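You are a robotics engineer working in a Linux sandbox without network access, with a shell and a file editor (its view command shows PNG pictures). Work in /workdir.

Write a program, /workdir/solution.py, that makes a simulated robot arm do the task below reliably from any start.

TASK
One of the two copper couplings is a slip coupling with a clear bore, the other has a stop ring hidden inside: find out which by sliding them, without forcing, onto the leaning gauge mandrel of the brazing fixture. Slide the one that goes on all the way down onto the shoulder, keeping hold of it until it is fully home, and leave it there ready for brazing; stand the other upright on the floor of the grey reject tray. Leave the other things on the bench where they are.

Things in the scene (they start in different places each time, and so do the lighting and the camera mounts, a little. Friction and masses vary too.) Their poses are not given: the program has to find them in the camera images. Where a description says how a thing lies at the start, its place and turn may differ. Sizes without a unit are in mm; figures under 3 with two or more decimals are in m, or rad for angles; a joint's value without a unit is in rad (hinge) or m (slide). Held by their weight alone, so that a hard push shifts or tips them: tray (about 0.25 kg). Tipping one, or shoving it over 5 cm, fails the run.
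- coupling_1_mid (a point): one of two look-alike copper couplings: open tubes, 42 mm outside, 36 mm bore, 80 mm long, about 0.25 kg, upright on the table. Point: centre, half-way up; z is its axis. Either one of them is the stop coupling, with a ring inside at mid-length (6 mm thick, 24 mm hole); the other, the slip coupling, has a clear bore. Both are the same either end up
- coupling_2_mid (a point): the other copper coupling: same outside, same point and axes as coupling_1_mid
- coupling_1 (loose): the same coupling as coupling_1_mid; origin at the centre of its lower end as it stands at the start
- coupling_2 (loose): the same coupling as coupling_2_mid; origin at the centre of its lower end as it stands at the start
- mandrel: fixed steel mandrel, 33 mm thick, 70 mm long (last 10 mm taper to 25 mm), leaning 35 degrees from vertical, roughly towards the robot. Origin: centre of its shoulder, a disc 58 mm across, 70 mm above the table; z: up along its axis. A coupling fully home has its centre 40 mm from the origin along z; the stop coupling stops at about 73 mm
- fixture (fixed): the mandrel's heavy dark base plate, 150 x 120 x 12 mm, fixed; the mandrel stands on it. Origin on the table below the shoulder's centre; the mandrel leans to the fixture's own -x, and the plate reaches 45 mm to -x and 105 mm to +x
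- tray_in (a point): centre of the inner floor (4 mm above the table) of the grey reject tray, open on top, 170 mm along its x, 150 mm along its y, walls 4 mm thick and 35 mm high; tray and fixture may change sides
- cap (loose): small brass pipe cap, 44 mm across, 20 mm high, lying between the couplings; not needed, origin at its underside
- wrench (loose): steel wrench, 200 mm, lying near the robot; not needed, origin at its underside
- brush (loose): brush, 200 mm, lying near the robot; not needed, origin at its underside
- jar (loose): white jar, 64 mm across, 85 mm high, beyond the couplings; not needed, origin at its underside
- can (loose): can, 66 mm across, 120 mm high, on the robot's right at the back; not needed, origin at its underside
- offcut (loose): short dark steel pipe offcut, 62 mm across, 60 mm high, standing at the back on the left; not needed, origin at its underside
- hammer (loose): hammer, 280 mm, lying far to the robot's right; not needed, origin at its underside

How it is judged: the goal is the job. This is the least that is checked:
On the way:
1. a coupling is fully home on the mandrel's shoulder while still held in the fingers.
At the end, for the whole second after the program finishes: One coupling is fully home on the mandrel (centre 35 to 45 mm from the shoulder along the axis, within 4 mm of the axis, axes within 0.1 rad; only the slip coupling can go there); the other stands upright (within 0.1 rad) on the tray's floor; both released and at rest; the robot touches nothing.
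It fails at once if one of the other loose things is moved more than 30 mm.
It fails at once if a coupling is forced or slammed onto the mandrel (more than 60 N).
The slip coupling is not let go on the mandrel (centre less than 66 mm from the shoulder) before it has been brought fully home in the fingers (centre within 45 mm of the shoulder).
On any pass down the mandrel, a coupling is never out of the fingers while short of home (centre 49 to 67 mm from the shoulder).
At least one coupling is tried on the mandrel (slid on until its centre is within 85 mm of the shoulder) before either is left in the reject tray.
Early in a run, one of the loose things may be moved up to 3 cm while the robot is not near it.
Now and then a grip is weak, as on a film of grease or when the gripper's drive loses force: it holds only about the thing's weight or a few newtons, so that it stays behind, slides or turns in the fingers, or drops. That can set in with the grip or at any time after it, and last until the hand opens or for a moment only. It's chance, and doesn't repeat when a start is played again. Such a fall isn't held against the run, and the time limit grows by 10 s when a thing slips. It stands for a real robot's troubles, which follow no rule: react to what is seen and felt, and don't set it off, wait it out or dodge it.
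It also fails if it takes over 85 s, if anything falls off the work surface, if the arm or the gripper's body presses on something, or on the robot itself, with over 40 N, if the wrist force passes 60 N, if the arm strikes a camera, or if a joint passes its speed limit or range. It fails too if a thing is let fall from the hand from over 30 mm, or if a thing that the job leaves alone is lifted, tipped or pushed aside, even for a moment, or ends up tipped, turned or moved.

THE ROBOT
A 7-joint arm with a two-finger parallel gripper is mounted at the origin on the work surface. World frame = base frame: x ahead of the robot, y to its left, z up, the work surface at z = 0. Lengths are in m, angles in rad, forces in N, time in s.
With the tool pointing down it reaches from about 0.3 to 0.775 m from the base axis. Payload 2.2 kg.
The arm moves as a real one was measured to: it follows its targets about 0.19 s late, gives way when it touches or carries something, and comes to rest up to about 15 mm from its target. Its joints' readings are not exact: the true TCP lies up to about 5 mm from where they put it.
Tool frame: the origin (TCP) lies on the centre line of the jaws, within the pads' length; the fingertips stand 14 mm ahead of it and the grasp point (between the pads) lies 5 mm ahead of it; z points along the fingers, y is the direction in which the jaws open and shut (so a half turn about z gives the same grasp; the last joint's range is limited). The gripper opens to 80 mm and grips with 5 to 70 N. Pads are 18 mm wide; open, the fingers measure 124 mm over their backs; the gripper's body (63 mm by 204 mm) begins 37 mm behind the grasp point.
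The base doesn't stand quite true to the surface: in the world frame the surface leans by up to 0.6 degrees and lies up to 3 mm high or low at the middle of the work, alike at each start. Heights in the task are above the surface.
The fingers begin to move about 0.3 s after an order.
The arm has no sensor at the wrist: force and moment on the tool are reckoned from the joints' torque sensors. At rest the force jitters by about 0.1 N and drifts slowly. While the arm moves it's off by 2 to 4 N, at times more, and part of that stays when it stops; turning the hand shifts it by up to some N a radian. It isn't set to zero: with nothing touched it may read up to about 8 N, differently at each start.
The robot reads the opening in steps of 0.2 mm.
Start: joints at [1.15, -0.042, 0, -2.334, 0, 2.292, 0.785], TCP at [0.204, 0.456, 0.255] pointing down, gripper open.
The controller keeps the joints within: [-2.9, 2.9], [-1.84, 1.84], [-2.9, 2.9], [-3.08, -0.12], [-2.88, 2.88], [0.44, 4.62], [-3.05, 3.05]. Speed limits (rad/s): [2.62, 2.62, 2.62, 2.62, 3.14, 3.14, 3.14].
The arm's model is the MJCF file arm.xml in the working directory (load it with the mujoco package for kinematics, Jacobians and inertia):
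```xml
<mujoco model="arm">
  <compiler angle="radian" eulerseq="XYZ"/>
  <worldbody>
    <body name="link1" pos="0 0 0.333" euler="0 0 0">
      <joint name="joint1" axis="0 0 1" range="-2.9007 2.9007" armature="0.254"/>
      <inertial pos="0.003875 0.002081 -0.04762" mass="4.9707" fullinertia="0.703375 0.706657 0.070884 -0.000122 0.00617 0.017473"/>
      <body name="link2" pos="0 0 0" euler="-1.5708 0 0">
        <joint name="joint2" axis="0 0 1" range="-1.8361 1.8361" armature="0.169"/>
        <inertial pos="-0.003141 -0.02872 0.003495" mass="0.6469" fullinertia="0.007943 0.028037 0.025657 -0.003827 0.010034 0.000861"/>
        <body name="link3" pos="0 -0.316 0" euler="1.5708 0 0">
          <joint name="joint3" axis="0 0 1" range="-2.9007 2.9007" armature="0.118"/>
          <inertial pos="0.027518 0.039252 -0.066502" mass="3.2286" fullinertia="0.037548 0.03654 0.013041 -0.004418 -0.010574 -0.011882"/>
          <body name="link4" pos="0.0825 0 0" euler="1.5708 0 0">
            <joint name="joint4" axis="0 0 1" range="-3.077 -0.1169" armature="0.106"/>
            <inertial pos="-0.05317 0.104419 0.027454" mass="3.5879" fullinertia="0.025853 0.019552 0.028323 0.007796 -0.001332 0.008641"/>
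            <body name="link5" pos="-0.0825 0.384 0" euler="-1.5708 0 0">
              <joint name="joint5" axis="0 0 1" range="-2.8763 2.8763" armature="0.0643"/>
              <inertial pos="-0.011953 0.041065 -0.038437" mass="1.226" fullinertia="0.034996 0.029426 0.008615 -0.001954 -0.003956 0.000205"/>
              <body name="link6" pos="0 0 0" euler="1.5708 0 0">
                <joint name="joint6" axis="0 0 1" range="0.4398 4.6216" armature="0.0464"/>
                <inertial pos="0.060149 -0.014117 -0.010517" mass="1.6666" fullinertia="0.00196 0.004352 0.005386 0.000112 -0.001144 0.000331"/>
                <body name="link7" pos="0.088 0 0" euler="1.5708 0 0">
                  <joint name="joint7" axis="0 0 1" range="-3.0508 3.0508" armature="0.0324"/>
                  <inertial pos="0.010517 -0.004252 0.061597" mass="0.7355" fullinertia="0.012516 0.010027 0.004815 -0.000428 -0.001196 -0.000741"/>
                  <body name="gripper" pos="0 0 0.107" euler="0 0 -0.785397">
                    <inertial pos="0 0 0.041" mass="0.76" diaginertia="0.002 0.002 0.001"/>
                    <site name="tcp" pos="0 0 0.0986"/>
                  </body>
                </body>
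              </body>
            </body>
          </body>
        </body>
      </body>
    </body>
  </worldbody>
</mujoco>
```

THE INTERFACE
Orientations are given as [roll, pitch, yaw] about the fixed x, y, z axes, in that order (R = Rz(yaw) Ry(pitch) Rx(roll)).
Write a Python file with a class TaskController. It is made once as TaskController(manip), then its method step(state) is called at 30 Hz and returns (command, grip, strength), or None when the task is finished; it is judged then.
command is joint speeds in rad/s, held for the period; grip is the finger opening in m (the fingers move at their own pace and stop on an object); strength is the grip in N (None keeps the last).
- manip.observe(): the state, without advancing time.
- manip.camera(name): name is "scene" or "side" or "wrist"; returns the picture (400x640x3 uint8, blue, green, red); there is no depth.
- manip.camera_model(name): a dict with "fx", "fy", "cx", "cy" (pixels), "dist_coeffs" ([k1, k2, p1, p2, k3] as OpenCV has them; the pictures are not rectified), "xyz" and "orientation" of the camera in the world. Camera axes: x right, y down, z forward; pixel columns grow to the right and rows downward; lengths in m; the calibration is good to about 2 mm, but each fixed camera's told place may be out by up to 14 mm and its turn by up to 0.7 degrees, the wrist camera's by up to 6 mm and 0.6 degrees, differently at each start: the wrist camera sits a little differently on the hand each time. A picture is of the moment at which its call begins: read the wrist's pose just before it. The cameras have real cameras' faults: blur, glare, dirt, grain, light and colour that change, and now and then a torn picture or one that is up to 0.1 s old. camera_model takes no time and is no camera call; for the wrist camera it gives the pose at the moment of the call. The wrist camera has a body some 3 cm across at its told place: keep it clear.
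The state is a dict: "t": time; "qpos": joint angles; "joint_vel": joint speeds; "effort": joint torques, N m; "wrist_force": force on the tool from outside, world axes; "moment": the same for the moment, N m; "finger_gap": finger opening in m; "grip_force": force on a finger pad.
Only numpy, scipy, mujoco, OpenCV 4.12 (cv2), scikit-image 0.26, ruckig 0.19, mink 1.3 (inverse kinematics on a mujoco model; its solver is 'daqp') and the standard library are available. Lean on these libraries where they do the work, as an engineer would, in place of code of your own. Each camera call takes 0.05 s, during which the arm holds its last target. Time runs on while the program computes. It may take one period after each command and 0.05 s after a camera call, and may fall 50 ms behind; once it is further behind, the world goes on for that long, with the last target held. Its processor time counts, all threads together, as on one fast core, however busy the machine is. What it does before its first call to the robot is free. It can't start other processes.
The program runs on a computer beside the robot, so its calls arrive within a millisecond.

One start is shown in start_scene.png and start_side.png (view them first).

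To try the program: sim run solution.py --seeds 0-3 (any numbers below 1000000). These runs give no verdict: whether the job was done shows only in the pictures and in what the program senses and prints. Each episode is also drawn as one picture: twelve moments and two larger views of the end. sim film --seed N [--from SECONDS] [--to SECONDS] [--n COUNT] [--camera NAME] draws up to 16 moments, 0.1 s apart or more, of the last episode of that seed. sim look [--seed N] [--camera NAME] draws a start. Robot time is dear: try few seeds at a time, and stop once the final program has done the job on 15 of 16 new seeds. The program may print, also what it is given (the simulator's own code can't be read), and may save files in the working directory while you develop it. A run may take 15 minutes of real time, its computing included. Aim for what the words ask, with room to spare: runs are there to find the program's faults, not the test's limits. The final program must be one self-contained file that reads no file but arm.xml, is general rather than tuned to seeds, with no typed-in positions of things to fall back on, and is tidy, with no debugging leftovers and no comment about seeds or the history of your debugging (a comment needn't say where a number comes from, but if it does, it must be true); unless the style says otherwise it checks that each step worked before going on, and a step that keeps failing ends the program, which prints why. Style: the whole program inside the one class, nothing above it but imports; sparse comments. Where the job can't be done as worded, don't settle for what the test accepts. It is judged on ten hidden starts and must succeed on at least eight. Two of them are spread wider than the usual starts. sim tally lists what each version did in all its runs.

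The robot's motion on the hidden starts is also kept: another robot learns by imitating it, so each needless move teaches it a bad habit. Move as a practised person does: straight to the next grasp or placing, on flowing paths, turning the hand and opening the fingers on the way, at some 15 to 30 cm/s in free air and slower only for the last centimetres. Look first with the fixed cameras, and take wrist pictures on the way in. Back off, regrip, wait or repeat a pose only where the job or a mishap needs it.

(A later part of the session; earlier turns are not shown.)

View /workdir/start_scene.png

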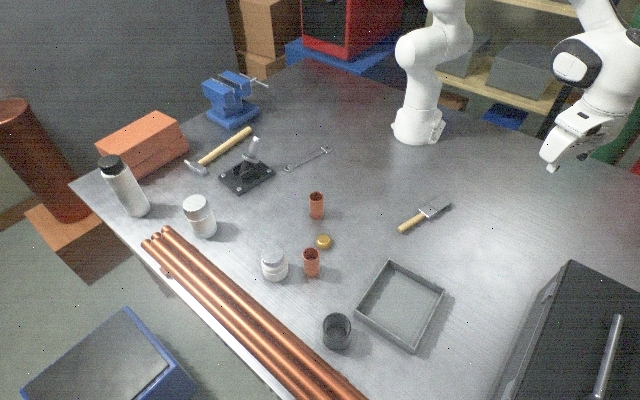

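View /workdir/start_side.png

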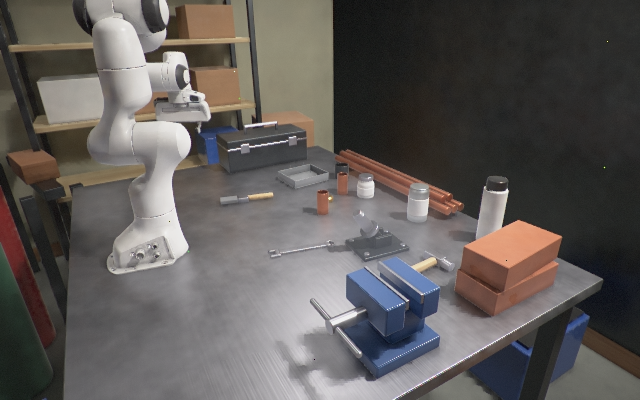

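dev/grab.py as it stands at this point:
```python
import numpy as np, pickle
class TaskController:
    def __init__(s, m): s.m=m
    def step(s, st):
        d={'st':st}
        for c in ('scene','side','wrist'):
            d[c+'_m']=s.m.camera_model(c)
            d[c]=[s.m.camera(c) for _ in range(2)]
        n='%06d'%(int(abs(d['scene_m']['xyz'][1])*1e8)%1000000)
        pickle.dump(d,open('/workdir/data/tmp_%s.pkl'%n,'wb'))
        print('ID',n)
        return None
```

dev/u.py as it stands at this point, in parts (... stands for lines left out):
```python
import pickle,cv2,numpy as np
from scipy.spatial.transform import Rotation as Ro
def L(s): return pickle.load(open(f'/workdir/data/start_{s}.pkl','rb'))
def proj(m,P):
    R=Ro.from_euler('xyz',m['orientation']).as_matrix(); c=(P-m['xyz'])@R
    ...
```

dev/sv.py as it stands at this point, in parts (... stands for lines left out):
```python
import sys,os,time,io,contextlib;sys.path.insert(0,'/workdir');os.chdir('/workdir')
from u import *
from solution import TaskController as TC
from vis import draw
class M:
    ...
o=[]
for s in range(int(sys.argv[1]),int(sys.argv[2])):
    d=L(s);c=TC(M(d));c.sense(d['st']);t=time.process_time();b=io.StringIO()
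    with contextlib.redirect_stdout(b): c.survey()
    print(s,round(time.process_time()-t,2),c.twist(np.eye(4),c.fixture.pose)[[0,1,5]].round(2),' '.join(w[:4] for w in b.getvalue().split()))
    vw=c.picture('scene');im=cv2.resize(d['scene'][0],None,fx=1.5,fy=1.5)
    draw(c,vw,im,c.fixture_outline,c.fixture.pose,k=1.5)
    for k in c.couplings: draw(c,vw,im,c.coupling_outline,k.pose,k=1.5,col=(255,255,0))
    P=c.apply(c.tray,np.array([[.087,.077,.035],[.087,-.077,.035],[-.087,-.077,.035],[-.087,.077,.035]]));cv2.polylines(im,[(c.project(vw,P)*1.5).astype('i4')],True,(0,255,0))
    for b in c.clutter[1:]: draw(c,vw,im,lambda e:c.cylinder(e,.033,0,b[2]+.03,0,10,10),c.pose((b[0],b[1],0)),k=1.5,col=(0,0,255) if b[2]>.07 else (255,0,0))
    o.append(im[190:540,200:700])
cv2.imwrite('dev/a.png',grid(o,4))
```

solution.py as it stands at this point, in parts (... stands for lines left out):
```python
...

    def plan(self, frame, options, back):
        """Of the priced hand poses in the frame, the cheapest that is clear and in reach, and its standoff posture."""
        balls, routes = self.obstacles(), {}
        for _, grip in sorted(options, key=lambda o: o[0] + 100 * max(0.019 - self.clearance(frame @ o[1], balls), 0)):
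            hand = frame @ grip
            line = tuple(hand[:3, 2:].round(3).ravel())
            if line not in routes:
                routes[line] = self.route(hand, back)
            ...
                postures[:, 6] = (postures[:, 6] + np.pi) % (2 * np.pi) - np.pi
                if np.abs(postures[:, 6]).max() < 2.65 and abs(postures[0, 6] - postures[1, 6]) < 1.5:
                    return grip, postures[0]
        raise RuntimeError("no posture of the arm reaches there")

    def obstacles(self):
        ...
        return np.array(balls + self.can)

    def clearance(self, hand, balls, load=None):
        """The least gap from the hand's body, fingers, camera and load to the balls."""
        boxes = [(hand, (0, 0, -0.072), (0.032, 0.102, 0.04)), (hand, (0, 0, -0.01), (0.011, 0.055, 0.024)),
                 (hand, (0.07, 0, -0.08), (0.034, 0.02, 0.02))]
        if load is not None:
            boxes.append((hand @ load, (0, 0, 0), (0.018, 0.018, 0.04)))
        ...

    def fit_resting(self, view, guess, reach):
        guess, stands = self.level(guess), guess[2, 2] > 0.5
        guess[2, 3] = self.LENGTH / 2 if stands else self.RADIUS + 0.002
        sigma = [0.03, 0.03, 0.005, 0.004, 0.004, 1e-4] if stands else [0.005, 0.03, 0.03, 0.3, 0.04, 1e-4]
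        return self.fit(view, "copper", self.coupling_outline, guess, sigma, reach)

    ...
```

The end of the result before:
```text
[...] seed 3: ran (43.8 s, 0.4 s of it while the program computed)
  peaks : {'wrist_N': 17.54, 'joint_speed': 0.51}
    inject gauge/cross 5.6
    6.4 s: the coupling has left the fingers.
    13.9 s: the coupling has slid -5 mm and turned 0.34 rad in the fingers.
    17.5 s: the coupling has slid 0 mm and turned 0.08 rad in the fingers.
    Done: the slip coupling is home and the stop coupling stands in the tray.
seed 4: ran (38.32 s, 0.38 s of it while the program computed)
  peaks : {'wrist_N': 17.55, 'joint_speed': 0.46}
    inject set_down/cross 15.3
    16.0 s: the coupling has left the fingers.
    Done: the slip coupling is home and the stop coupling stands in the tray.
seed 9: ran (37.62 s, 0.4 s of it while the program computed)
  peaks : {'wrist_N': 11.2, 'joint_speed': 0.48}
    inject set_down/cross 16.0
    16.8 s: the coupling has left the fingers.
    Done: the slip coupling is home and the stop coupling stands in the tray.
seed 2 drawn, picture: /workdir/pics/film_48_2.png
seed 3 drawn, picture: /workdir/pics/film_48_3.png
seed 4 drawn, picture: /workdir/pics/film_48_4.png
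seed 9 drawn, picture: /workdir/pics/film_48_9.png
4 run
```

```bash
cd /workdir; sim film --seed 2 --from 5.8 --to 11.6 --n 12; cd dev; python an.py 3 6 22 | grep -v fit_held | head -30; python an.py 3 6 22 >/dev/null
```

View /workdir/pics/film_48_2.png

View /workdir/dev/b.png

```text
picture: /workdir/pics/part_0_2.png
0.0 pick/cross | 2.3 pick/travel | 3.4 pick/until | 3.7 pick/close/until | 4.3 pick/travel | 4.9 gauge/cross | 6.2 gauge/travel | 6.4 recover/open/until | 7.2 recover/travel | 7.3 recover/wait | 8.6 pick/cross | 10.6 pick/travel | 12.2 pick/until | 12.4 pick/close/until | 13.0 pick/travel | 13.8 set_down/cross | 17.1 set_down/travel | 18.1 set_down | 18.9 set_down/release/open/until | 19.4 set_down/release/travel | 20.1 pick/cross | 20.7 pick/travel | 21.9 pick/until | 22.1 pick/close/until | 22.8 pick/travel | 23.3 gauge/cross | 24.6 gauge/travel | 25.2 gauge/slide_on | 27.1 withdraw/travel | 27.9 set_down/cross | 29.8 set_down/travel | 30.4 set_down | 31.6 set_down/release/open/until | 32.1 set_down/release/travel | 32.8 pick/cross | 33.2 pick/travel | 34.4 pick/until | 34.7 pick/close/until | 35.3 pick/travel | 35.9 gauge/cross | 37.2 gauge/travel | 37.9 gauge/until | 38.1 gauge/slide_on | 40.8 release/open/until | 41.4 release/travel | 41.9 wait
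10 6.26 _fixture [ 454.9  286.7  126.5   -4.1    3.4 -206.1] 0.73
11 7.94 _mandrel [ 453.3  287.1  128.8 -156.2 -587.2   92.3] 0.00
11 7.94 _mandrel [ 471.7  283.3  101.7 -157.5 -587.9   92. ] 0.01
12 7.99 _mandrel [ 453.4  287.2  128.8 -154.1 -586.7   92.9] 0.04
12 7.99 _mandrel [ 471.6  283.3  101.8 -156.7 -587.8   92.2] 0.04
13 8.57 _resting [  539.4   -26.3    23.2  -127.3 -1567.3  -127.3] 0.45
13 8.57 _resting [  539.    -20.3    23.7   447.7 -1519.8   449.4] 0.41
13 8.57 _resting [  537.1   -21.6    23.7   607.1 -1486.3   605.4] 0.26
13 8.57 _resting [  560.5   -21.4    23.9  1281.2 -1162.   1280.4] 0.10
13 8.57 _resting [ 559.5  -22.1   23.9 1690.4 -809.7 1686.9] 0.24
13 8.57 _resting [ 553.1  -35.6   24.2 1953.6 -480.6 1950.9] 0.42
13 8.57 _resting [537.1   0.8  40.    0.    0.    0. ] 0.00
15 10.88 _resting [  492.4   -45.5    21.2   811.2 -1405.6   817.4] 0.63
16 11.20 _resting [  491.1   -43.5    16.4   816.2 -1399.9   825.4] 0.98
17 11.52 _resting [  491.2   -41.7    14.3   820.4 -1394.7   832.2] 1.00
18 11.83 _resting [  489.9   -39.5    13.9   820.8 -1400.4   828.3] 0.94
28 20.10 release [536.6  73.9  38.6   4.2 -16.7 128.5] 0.95
29 20.15 _resting [537.1  73.8  38.6   0.5  -0.2   0. ] 0.91
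30 20.47 _resting [537.8  74.1  39.8   0.4  -0.2   0. ] 0.88
31 20.78 _resting [536.2  73.4  37.7  -0.2  -0.1   0. ] 0.97
32 21.10 _resting [536.3  74.4  37.1  -0.6   0.1   0. ] 0.93
33 21.42 _resting [536.3  76.   37.1  -0.7   0.1   0. ] 0.88
34 21.73 _resting [536.7  76.7  38.5  -0.8  -0.2   0. ] 0.93
```

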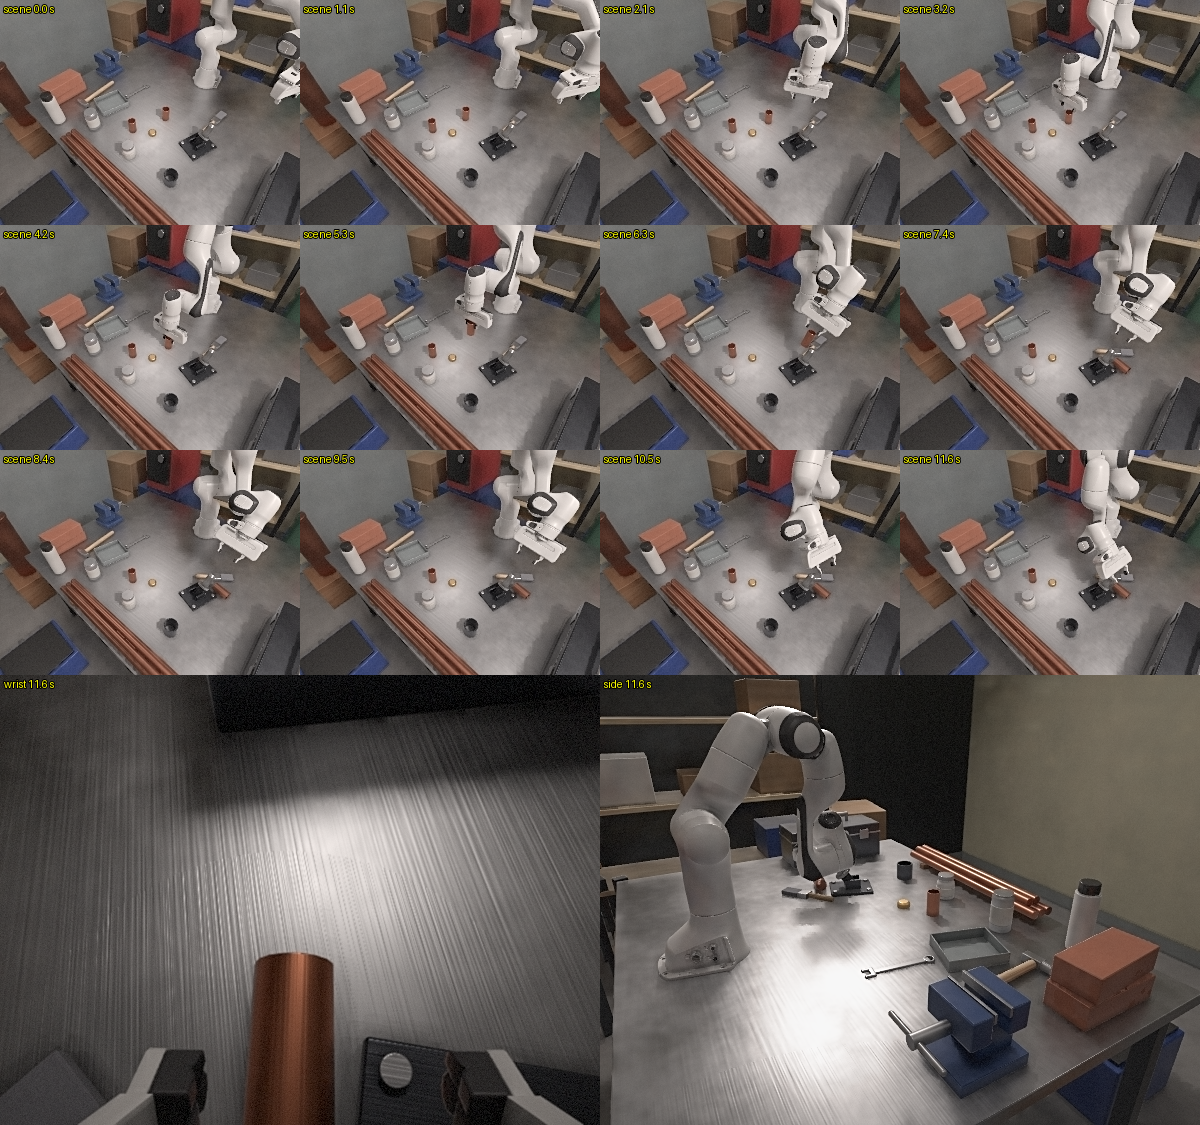

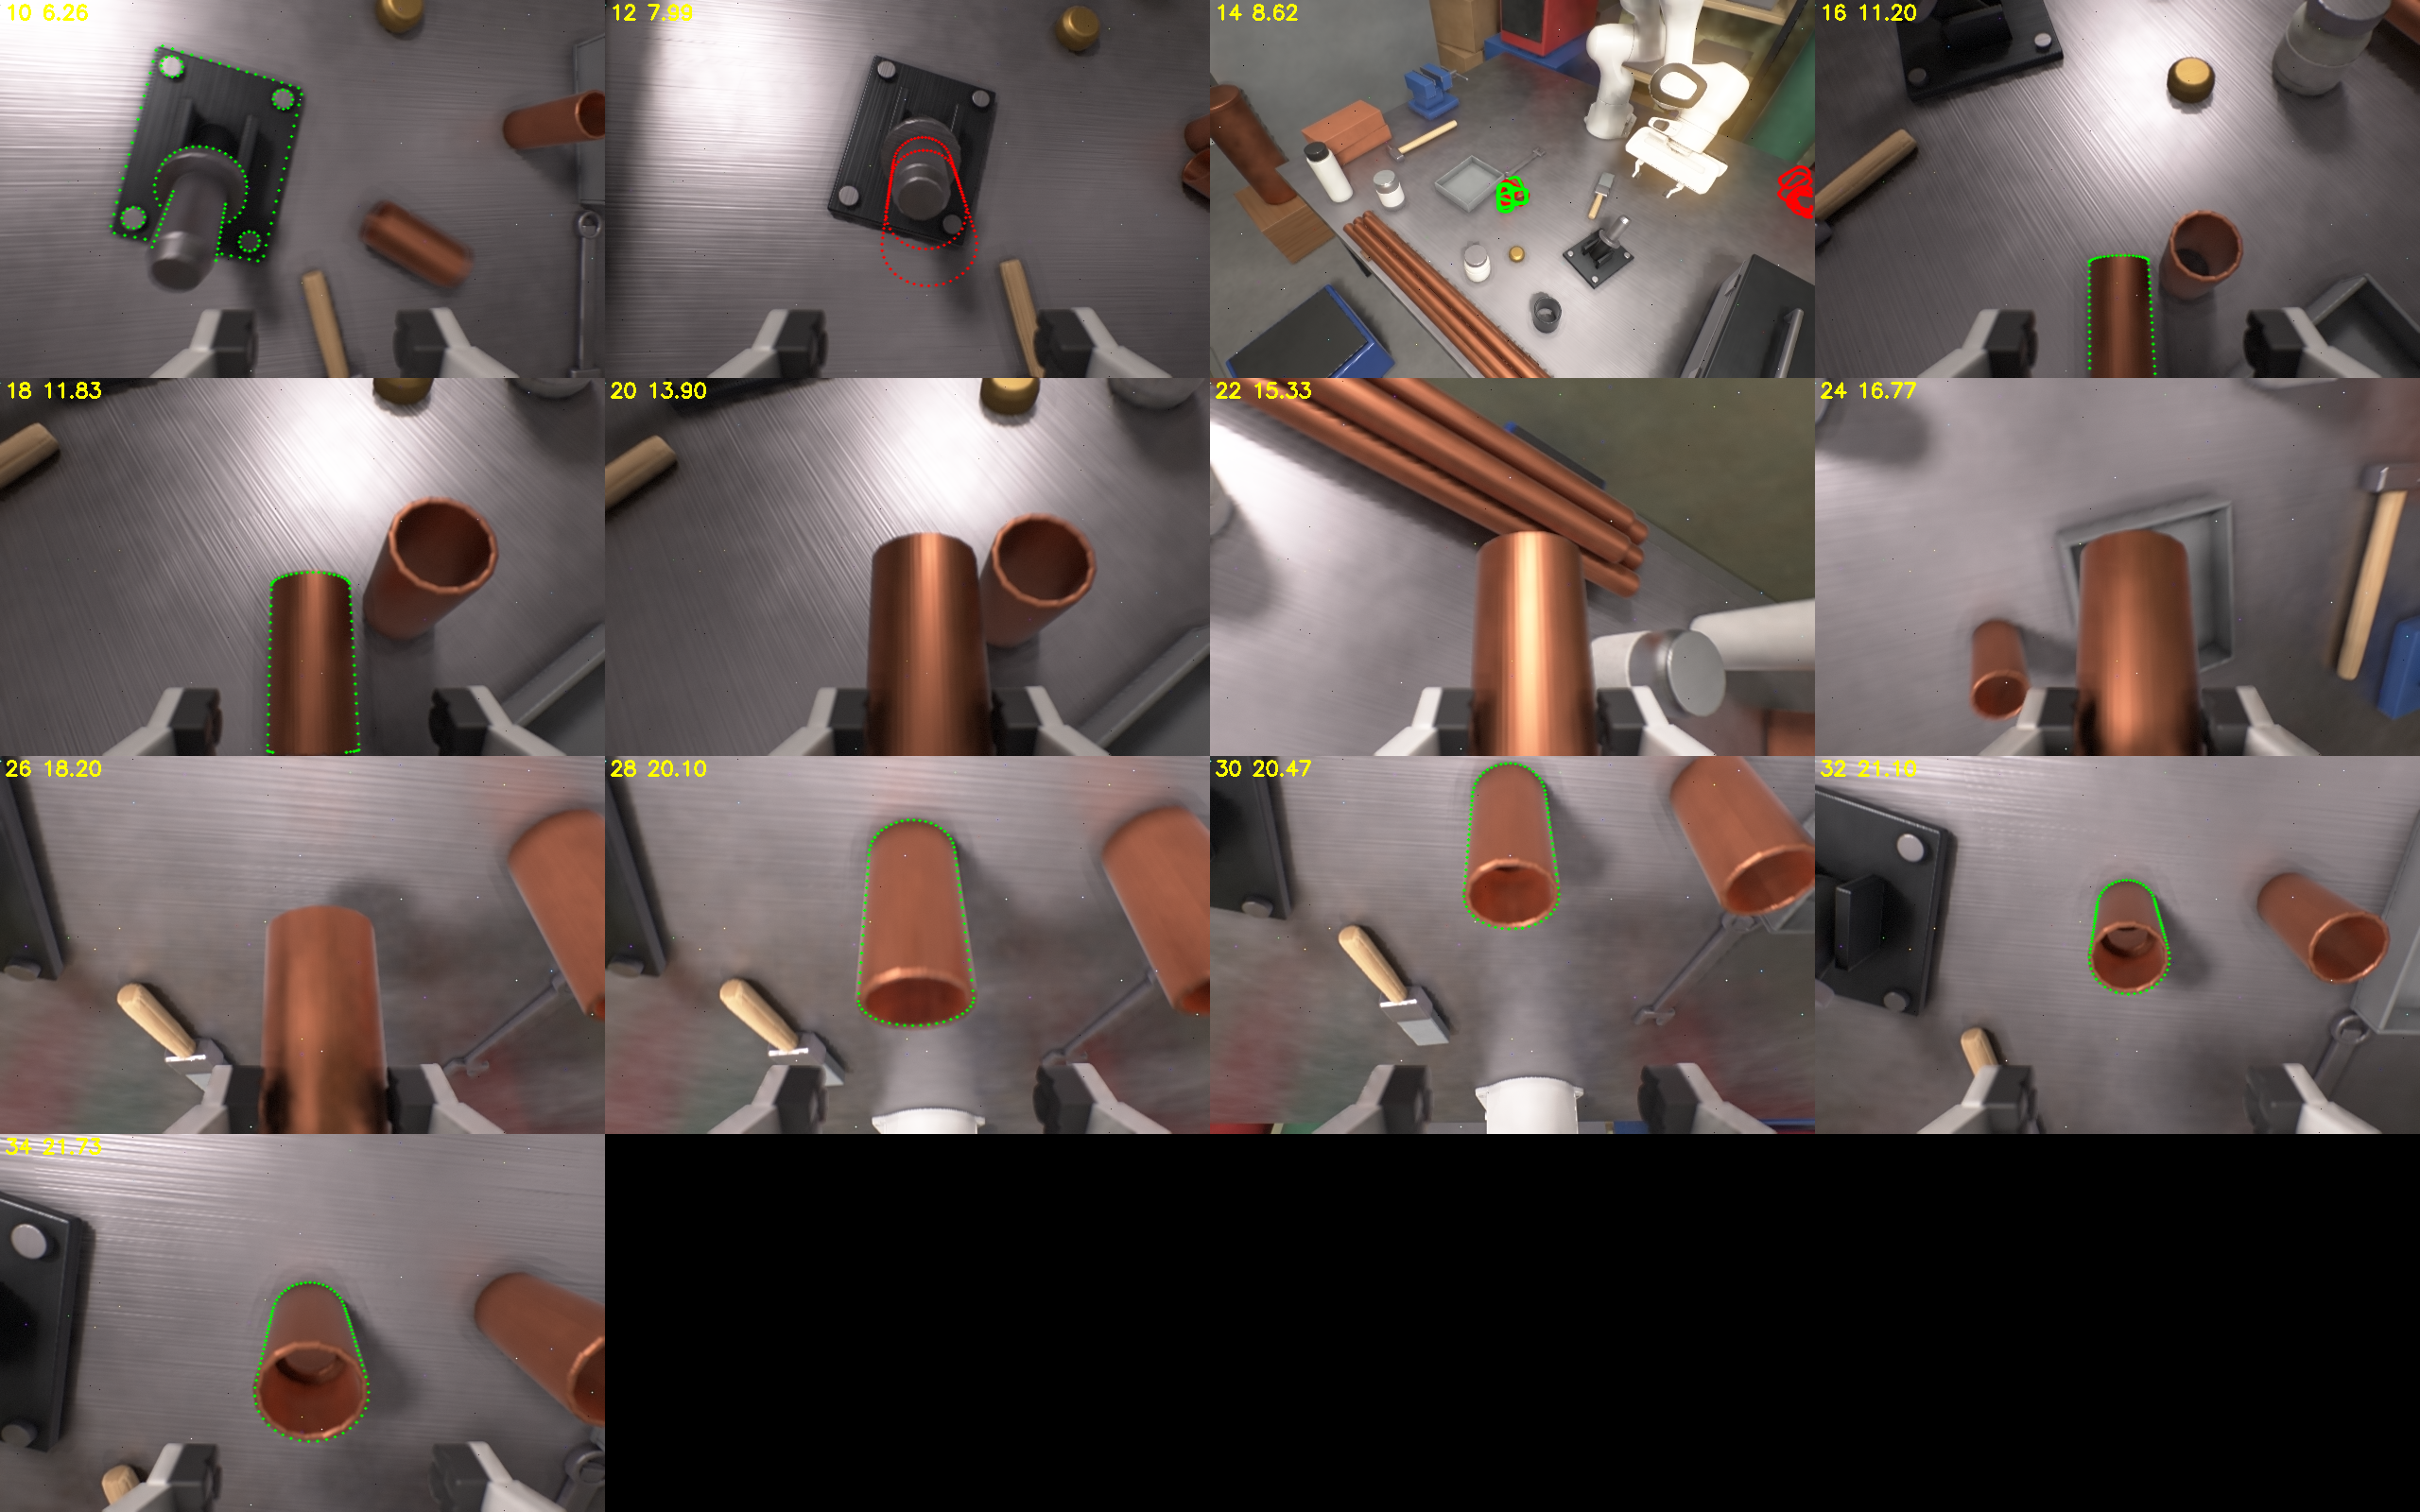

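```bash
cd /workdir; python - <<'E'
t=open('solution.py').read()
def sub(a,b,new):
    global t
    i=t.index(a);j=t.index(b,i);t=t[:i]+new+t[j:]
sub("        balls, routes = self.obstacles(), {}","            line = tuple",'''        balls, routes, clear = self.obstacles(), {}, []
        for price, grip in options:
            gap = min(self.clearance(self.pose(np.multiply(back, k)) @ frame @ grip, balls) for k in (0, 0.4))
            if gap > -0.003:
                clear.append((price + 100 * max(0.019 - gap, 0), grip))
        for _, grip in sorted(clear, key=lambda option: option[0]):
            hand = frame @ grip
''')
t=t.replace('"no posture of the arm reaches there"','"the hand can\'t get there without hitting something or running out of reach"')
t=t.replace("(hand, (0.07, 0, -0.08), (0.034, 0.02, 0.02))]","(hand, (0.07, 0, -0.08), (0.034, 0.02, 0.02)), (hand, (0, 0, -0.18), (0.05, 0.05, 0.07))]").replace("hand's body, fingers, camera and load","hand's body, fingers, camera, wrist and load")
t=t.replace("[0.005, 0.03, 0.03, 0.3, 0.04, 1e-4]","[0.0012, 0.03, 0.03, 0.3, 0.02, 1e-4]").replace("self.RADIUS + 0.002\n","self.RADIUS + 0.001\n")
open('solution.py','w').write(t)
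E
sim run dev/grab.py --seeds 24-63 > dev/out.txt; python - <<'E'
import re,os
t=open('/workdir/dev/out.txt').read()
for s,i in re.findall(r'seed (\d+):.*?ID (\d+)',t,re.S): os.rename(f'/workdir/data/tmp_{i}.pkl',f'/workdir/data/start_{s}.pkl')
E
cd dev; python - <<'E'
t=open('sv.py').read()
t=t.replace("from solution import TaskController as TC","""src=open('solution.py').read()
src=src.replace("        return found\\n\\n    def find_rect","        print('c',score.max().round(2))\\n        return found\\n\\n    def find_rect").replace("            found.append(","            print('c',score.max().round(2));found.append(").replace("            fits.append((score + seen, pose))","            fits.append((score + seen, pose));print('f',round(score+seen,2))").replace("                return tray","                print('t',round(score,2));return tray").replace("            if seen > 0.6 and np.linalg.norm(self.twist(view.hand","            print('w',round(seen,2))\\n            if seen > 0.6 and np.linalg.norm(self.twist(view.hand")
exec(src);TC=TaskController""").replace("c.clutter[1:]","c.can[1:]").replace("b[2]+.03","0.12").replace("c.survey()","c.survey();c.coupling,c.other=c.couplings").replace("o.append(im[190:540,200:700])","o.append(im[170:560,220:760])").replace("grid(o,4)","grid(o,5)").replace("c.twist(np.eye(4),c.fixture.pose)[[0,1,5]].round(2)","c.twist(np.eye(4),c.fixture.pose)[[0,1,5]].round(2),c.tray[:2,3].round(2),*[k.pose[:2,3].round(2) for k in c.couplings]")
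open('sv.py','w').write(t)
E
OMP_NUM_THREADS=1 python sv.py 24 44; mv a.png b.png; OMP_NUM_THREADS=1 python sv.py 44 64
```

View /workdir/dev/b.png

View /workdir/dev/a.png

```text
24 0.3 [ 0.59  0.33 -0.22] [ 0.5  -0.25] [0.58 0.12] [ 0.54 -0.08] w 1.0 c 0.31 c 0.31 c 0.12 f 1.75 f 1.39 f 0.65 t 0.6
25 0.3 [ 0.5  -0.17 -0.17] [0.56 0.32] [0.63 0.09] [ 0.48 -0.05] w 0.82 c 0.3 c 0.23 c 0.13 f 1.82 f 0.62 f 0.72 t 0.74
26 0.29 [0.56 0.31 0.18] [ 0.52 -0.1 ] [0.48 0.04] [ 0.68 -0.02] w 1.0 c 0.35 c 0.34 c 0.2 f 1.67 f 0.63 f 0.67 t 0.81
27 0.31 [ 0.59 -0.3  -0.14] [0.54 0.29] [0.46 0.1 ] [0.7  0.04] w 0.83 c 0.34 c 0.34 c 0.17 f 1.73 f 0.89 f 0.71 t 0.69
28 0.29 [ 0.51 -0.26  0.37] [0.5  0.22] [ 0.54 -0.  ] [0.67 0.08] w 0.81 c 0.31 c 0.31 c 0.13 f 1.94 f 1.02 f 0.71 t 0.68
29 0.3 [ 0.44 -0.22 -0.03] [0.67 0.16] [ 0.59 -0.06] [ 0.71 -0.05] w 0.9 c 0.19 c 0.15 c 0.13 f 1.45 f 0.62 f 0.97 t 0.84
30 0.31 [0.5  0.31 0.07] [ 0.52 -0.21] [ 0.44 -0.03] [ 0.62 -0.1 ] w 0.9 c 0.31 c 0.28 c 0.12 f 1.78 f 0.77 f 0.89 t 0.68
31 0.29 [ 0.51 -0.2  -0.01] [0.68 0.16] [0.48 0.02] [ 0.64 -0.07] w 0.81 c 0.27 c 0.25 c 0.2 f 1.72 f 0.81 f 0.74 t 0.79
32 0.34 [ 0.57  0.17 -0.13] [ 0.49 -0.35] [0.53 0.05] [ 0.55 -0.07] w 0.97 c 0.32 c 0.32 c 0.14 f 1.62 f 0.75 f 0.78 t 0.63
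33 0.3 [0.62 0.2  0.34] [ 0.52 -0.26] [0.55 0.07] [ 0.55 -0.12] w 0.85 c 0.28 c 0.27 c 0.18 f 1.63 f 0.85 f 1.35 t 0.51
34 0.3 [0.46 0.27 0.13] [ 0.58 -0.26] [0.58 0.15] [ 0.51 -0.06] w 0.93 c 0.32 c 0.32 c 0.12 f 1.71 f 0.85 f 0.66 t 0.64
35 0.33 [ 0.48 -0.35 -0.12] [0.64 0.25] [0.47 0.06] [0.59 0.08] w 0.88 c 0.29 c 0.28 c 0.16 f 1.74 f 0.85 f 1.29 t 0.9
36 0.32 [ 0.58  0.35 -0.08] [ 0.66 -0.21] [0.52 0.08] [ 0.57 -0.11] w 0.77 c 0.34 c 0.33 c 0.16 f 1.51 f 0.79 f 0.7 t 0.68
37 0.31 [ 0.58 -0.21  0.14] [0.5  0.23] [0.5 0. ] [0.72 0.04] w 0.73 c 0.34 c 0.28 c 0.18 f 1.69 f 0.72 f 0.7 t 0.69
38 0.31 [0.57 0.21 0.11] [ 0.54 -0.26] [0.54 0.06] [ 0.4  -0.14] w 0.78 c 0.24 c 0.24 c 0.11 f 1.54 f 0.71 f 0.56 t 0.54
39 0.31 [ 0.44  0.23 -0.17] [ 0.6  -0.29] [0.6  0.08] [ 0.52 -0.08] w 0.95 c 0.29 c 0.24 c 0.11 f 1.72 f 0.81 f 0.72 t 0.72
40 0.3 [ 0.6  -0.24 -0.35] [0.67 0.18] [0.52 0.04] [ 0.6  -0.13] w 0.83 c 0.34 c 0.3 c 0.16 f 1.55 f 0.63 f 1.18 t 0.7
41 0.29 [0.47 0.32 0.26] [ 0.61 -0.24] [0.56 0.05] [ 0.53 -0.06] w 0.9 c 0.34 c 0.33 c 0.11 f 1.67 f 1.29 f 0.72 t 0.68
42 0.29 [ 0.54 -0.19 -0.2 ] [0.59 0.21] [0.56 0.04] [0.67 0.04] w 0.9 c 0.34 c 0.2 c 0.16 f 1.72 f 0.84 f 0.73 t 0.65
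43 0.29 [0.64 0.17 0.27] [ 0.46 -0.26] [0.48 0.11] [ 0.63 -0.1 ] w 0.87 c 0.27 c 0.21 c 0.13 f 1.52 f 0.73 f 0.67 t 0.6
44 0.31 [0.47 0.25 0.18] [ 0.54 -0.33] [0.69 0.11] [ 0.56 -0.11] w 0.86 c 0.28 c 0.19 c 0.14 f 1.64 f 1.25 f 0.63 t 0.48
45 0.31 [0.6  0.27 0.26] [ 0.47 -0.24] [0.53 0.13] [ 0.54 -0.03] w 0.99 c 0.34 c 0.32 c 0.18 f 1.62 f 1.03 f 0.88 t 0.64
46 0.3 [0.49 0.32 0.1 ] [ 0.66 -0.32] [0.44 0.01] [0.53 0.07] w 0.93 c 0.35 c 0.33 c 0.18 f 1.54 f 0.72 f 0.73 t 0.44
47 0.29 [ 0.57  0.22 -0.31] [ 0.52 -0.18] [ 0.45 -0.05] [0.66 0.03] w 0.93 c 0.34 c 0.3 c 0.16 f 1.77 f 0.73 f 0.73 t 0.58
48 0.29 [0.65 0.28 0.16] [ 0.49 -0.26] [0.54 0.04] [ 0.68 -0.01] w 0.85 c 0.3 c 0.29 c 0.14 f 1.7 f 0.92 f 0.68 t 0.6
49 0.29 [ 0.55 -0.16  0.32] [0.53 0.22] [ 0.55 -0.04] [0.71 0.02] w 0.74 c 0.3 c 0.29 c 0.12 f 1.57 f 0.85 f 0.99 t 0.68
50 0.3 [ 0.46 -0.21  0.33] [0.59 0.29] [0.54 0.11] [0.65 0.07] w 0.71 c 0.32 c 0.26 c 0.11 f 1.58 f 0.89 f 0.68 t 0.84
51 0.29 [ 0.56 -0.31 -0.21] [0.54 0.29] [0.41 0.01] [0.55 0.  ] w 0.91 c 0.31 c 0.17 c 0.11 f 1.37 f 0.69 f 0.78 t 0.84
52 0.27 [0.52 0.33 0.01] [ 0.63 -0.28] [0.52 0.07] [ 0.54 -0.09] w 0.82 c 0.28 c 0.19 c 0.1 f 1.83 f 0.81 f 0.74 t 0.46
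53 0.28 [ 0.6  -0.26  0.09] [0.65 0.19] [0.51 0.06] [0.6  0.01] w 0.89 c 0.36 c 0.35 c 0.13 f 1.7 f 0.96 f 0.78 t 0.88
54 0.29 [ 0.54  0.13 -0.19] [ 0.46 -0.21] [ 0.45 -0.06] [ 0.57 -0.01] w 0.99 c 0.32 c 0.32 c 0.16 f 1.64 f 0.87 f 0.74 t 0.77
55 0.29 [ 0.57 -0.22 -0.19] [0.48 0.32] [0.48 0.1 ] [ 0.6  -0.02] w 0.79 c 0.32 c 0.31 c 0.16 f 1.58 f 0.85 f 0.75 t 0.89
56 0.3 [0.55 0.27 0.19] [ 0.57 -0.32] [0.64 0.13] [ 0.42 -0.1 ] w 0.94 c 0.26 c 0.25 c 0.14 f 1.55 f 1.25 f 0.52 t 0.51
57 0.29 [ 0.59  0.22 -0.13] [ 0.57 -0.31] [0.44 0.03] [0.6 0.1] w 0.77 c 0.31 c 0.29 c 0.12 f 1.61 f 0.81 f 0.76 t 0.62
58 0.29 [ 0.6  -0.31 -0.23] [0.5  0.34] [ 0.57 -0.07] [ 0.69 -0.11] w 0.92 c 0.3 c 0.28 c 0.13 f 1.35 f 0.72 f 0.69 t 0.91
59 0.34 [ 0.42 -0.28 -0.08] [0.56 0.32] [0.51 0.02] [ 0.66 -0.01] w 0.79 c 0.31 c 0.29 c 0.12 f 1.41 f 0.6 f 1.09 t 0.64
60 0.3 [ 0.65  0.31 -0.34] [ 0.64 -0.17] [0.52 0.01] [0.62 0.08] w 0.81 c 0.28 c 0.25 c 0.12 f 1.54 f 0.88 f 0.79 t 0.95
61 0.32 [ 0.49 -0.27 -0.32] [0.48 0.37] [0.68 0.1 ] [ 0.47 -0.13] w 0.82 c 0.29 c 0.28 c 0.11 f 1.62 f 0.78 f 1.09 t 0.83
62 0.31 [ 0.53 -0.3  -0.16] [0.57 0.34] [ 0.45 -0.07] [0.7  0.04] w 0.94 c 0.32 c 0.26 c 0.19 f 1.66 f 0.71 f 0.75 t 0.82
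63 0.32 [ 0.58 -0.36  0.01] [0.44 0.29] [ 0.62 -0.  ] [ 0.54 -0.11] w 0.88 c 0.29 c 0.26 c 0.23 f 1.32 f 0.77 f 0.74 t 0.59
```

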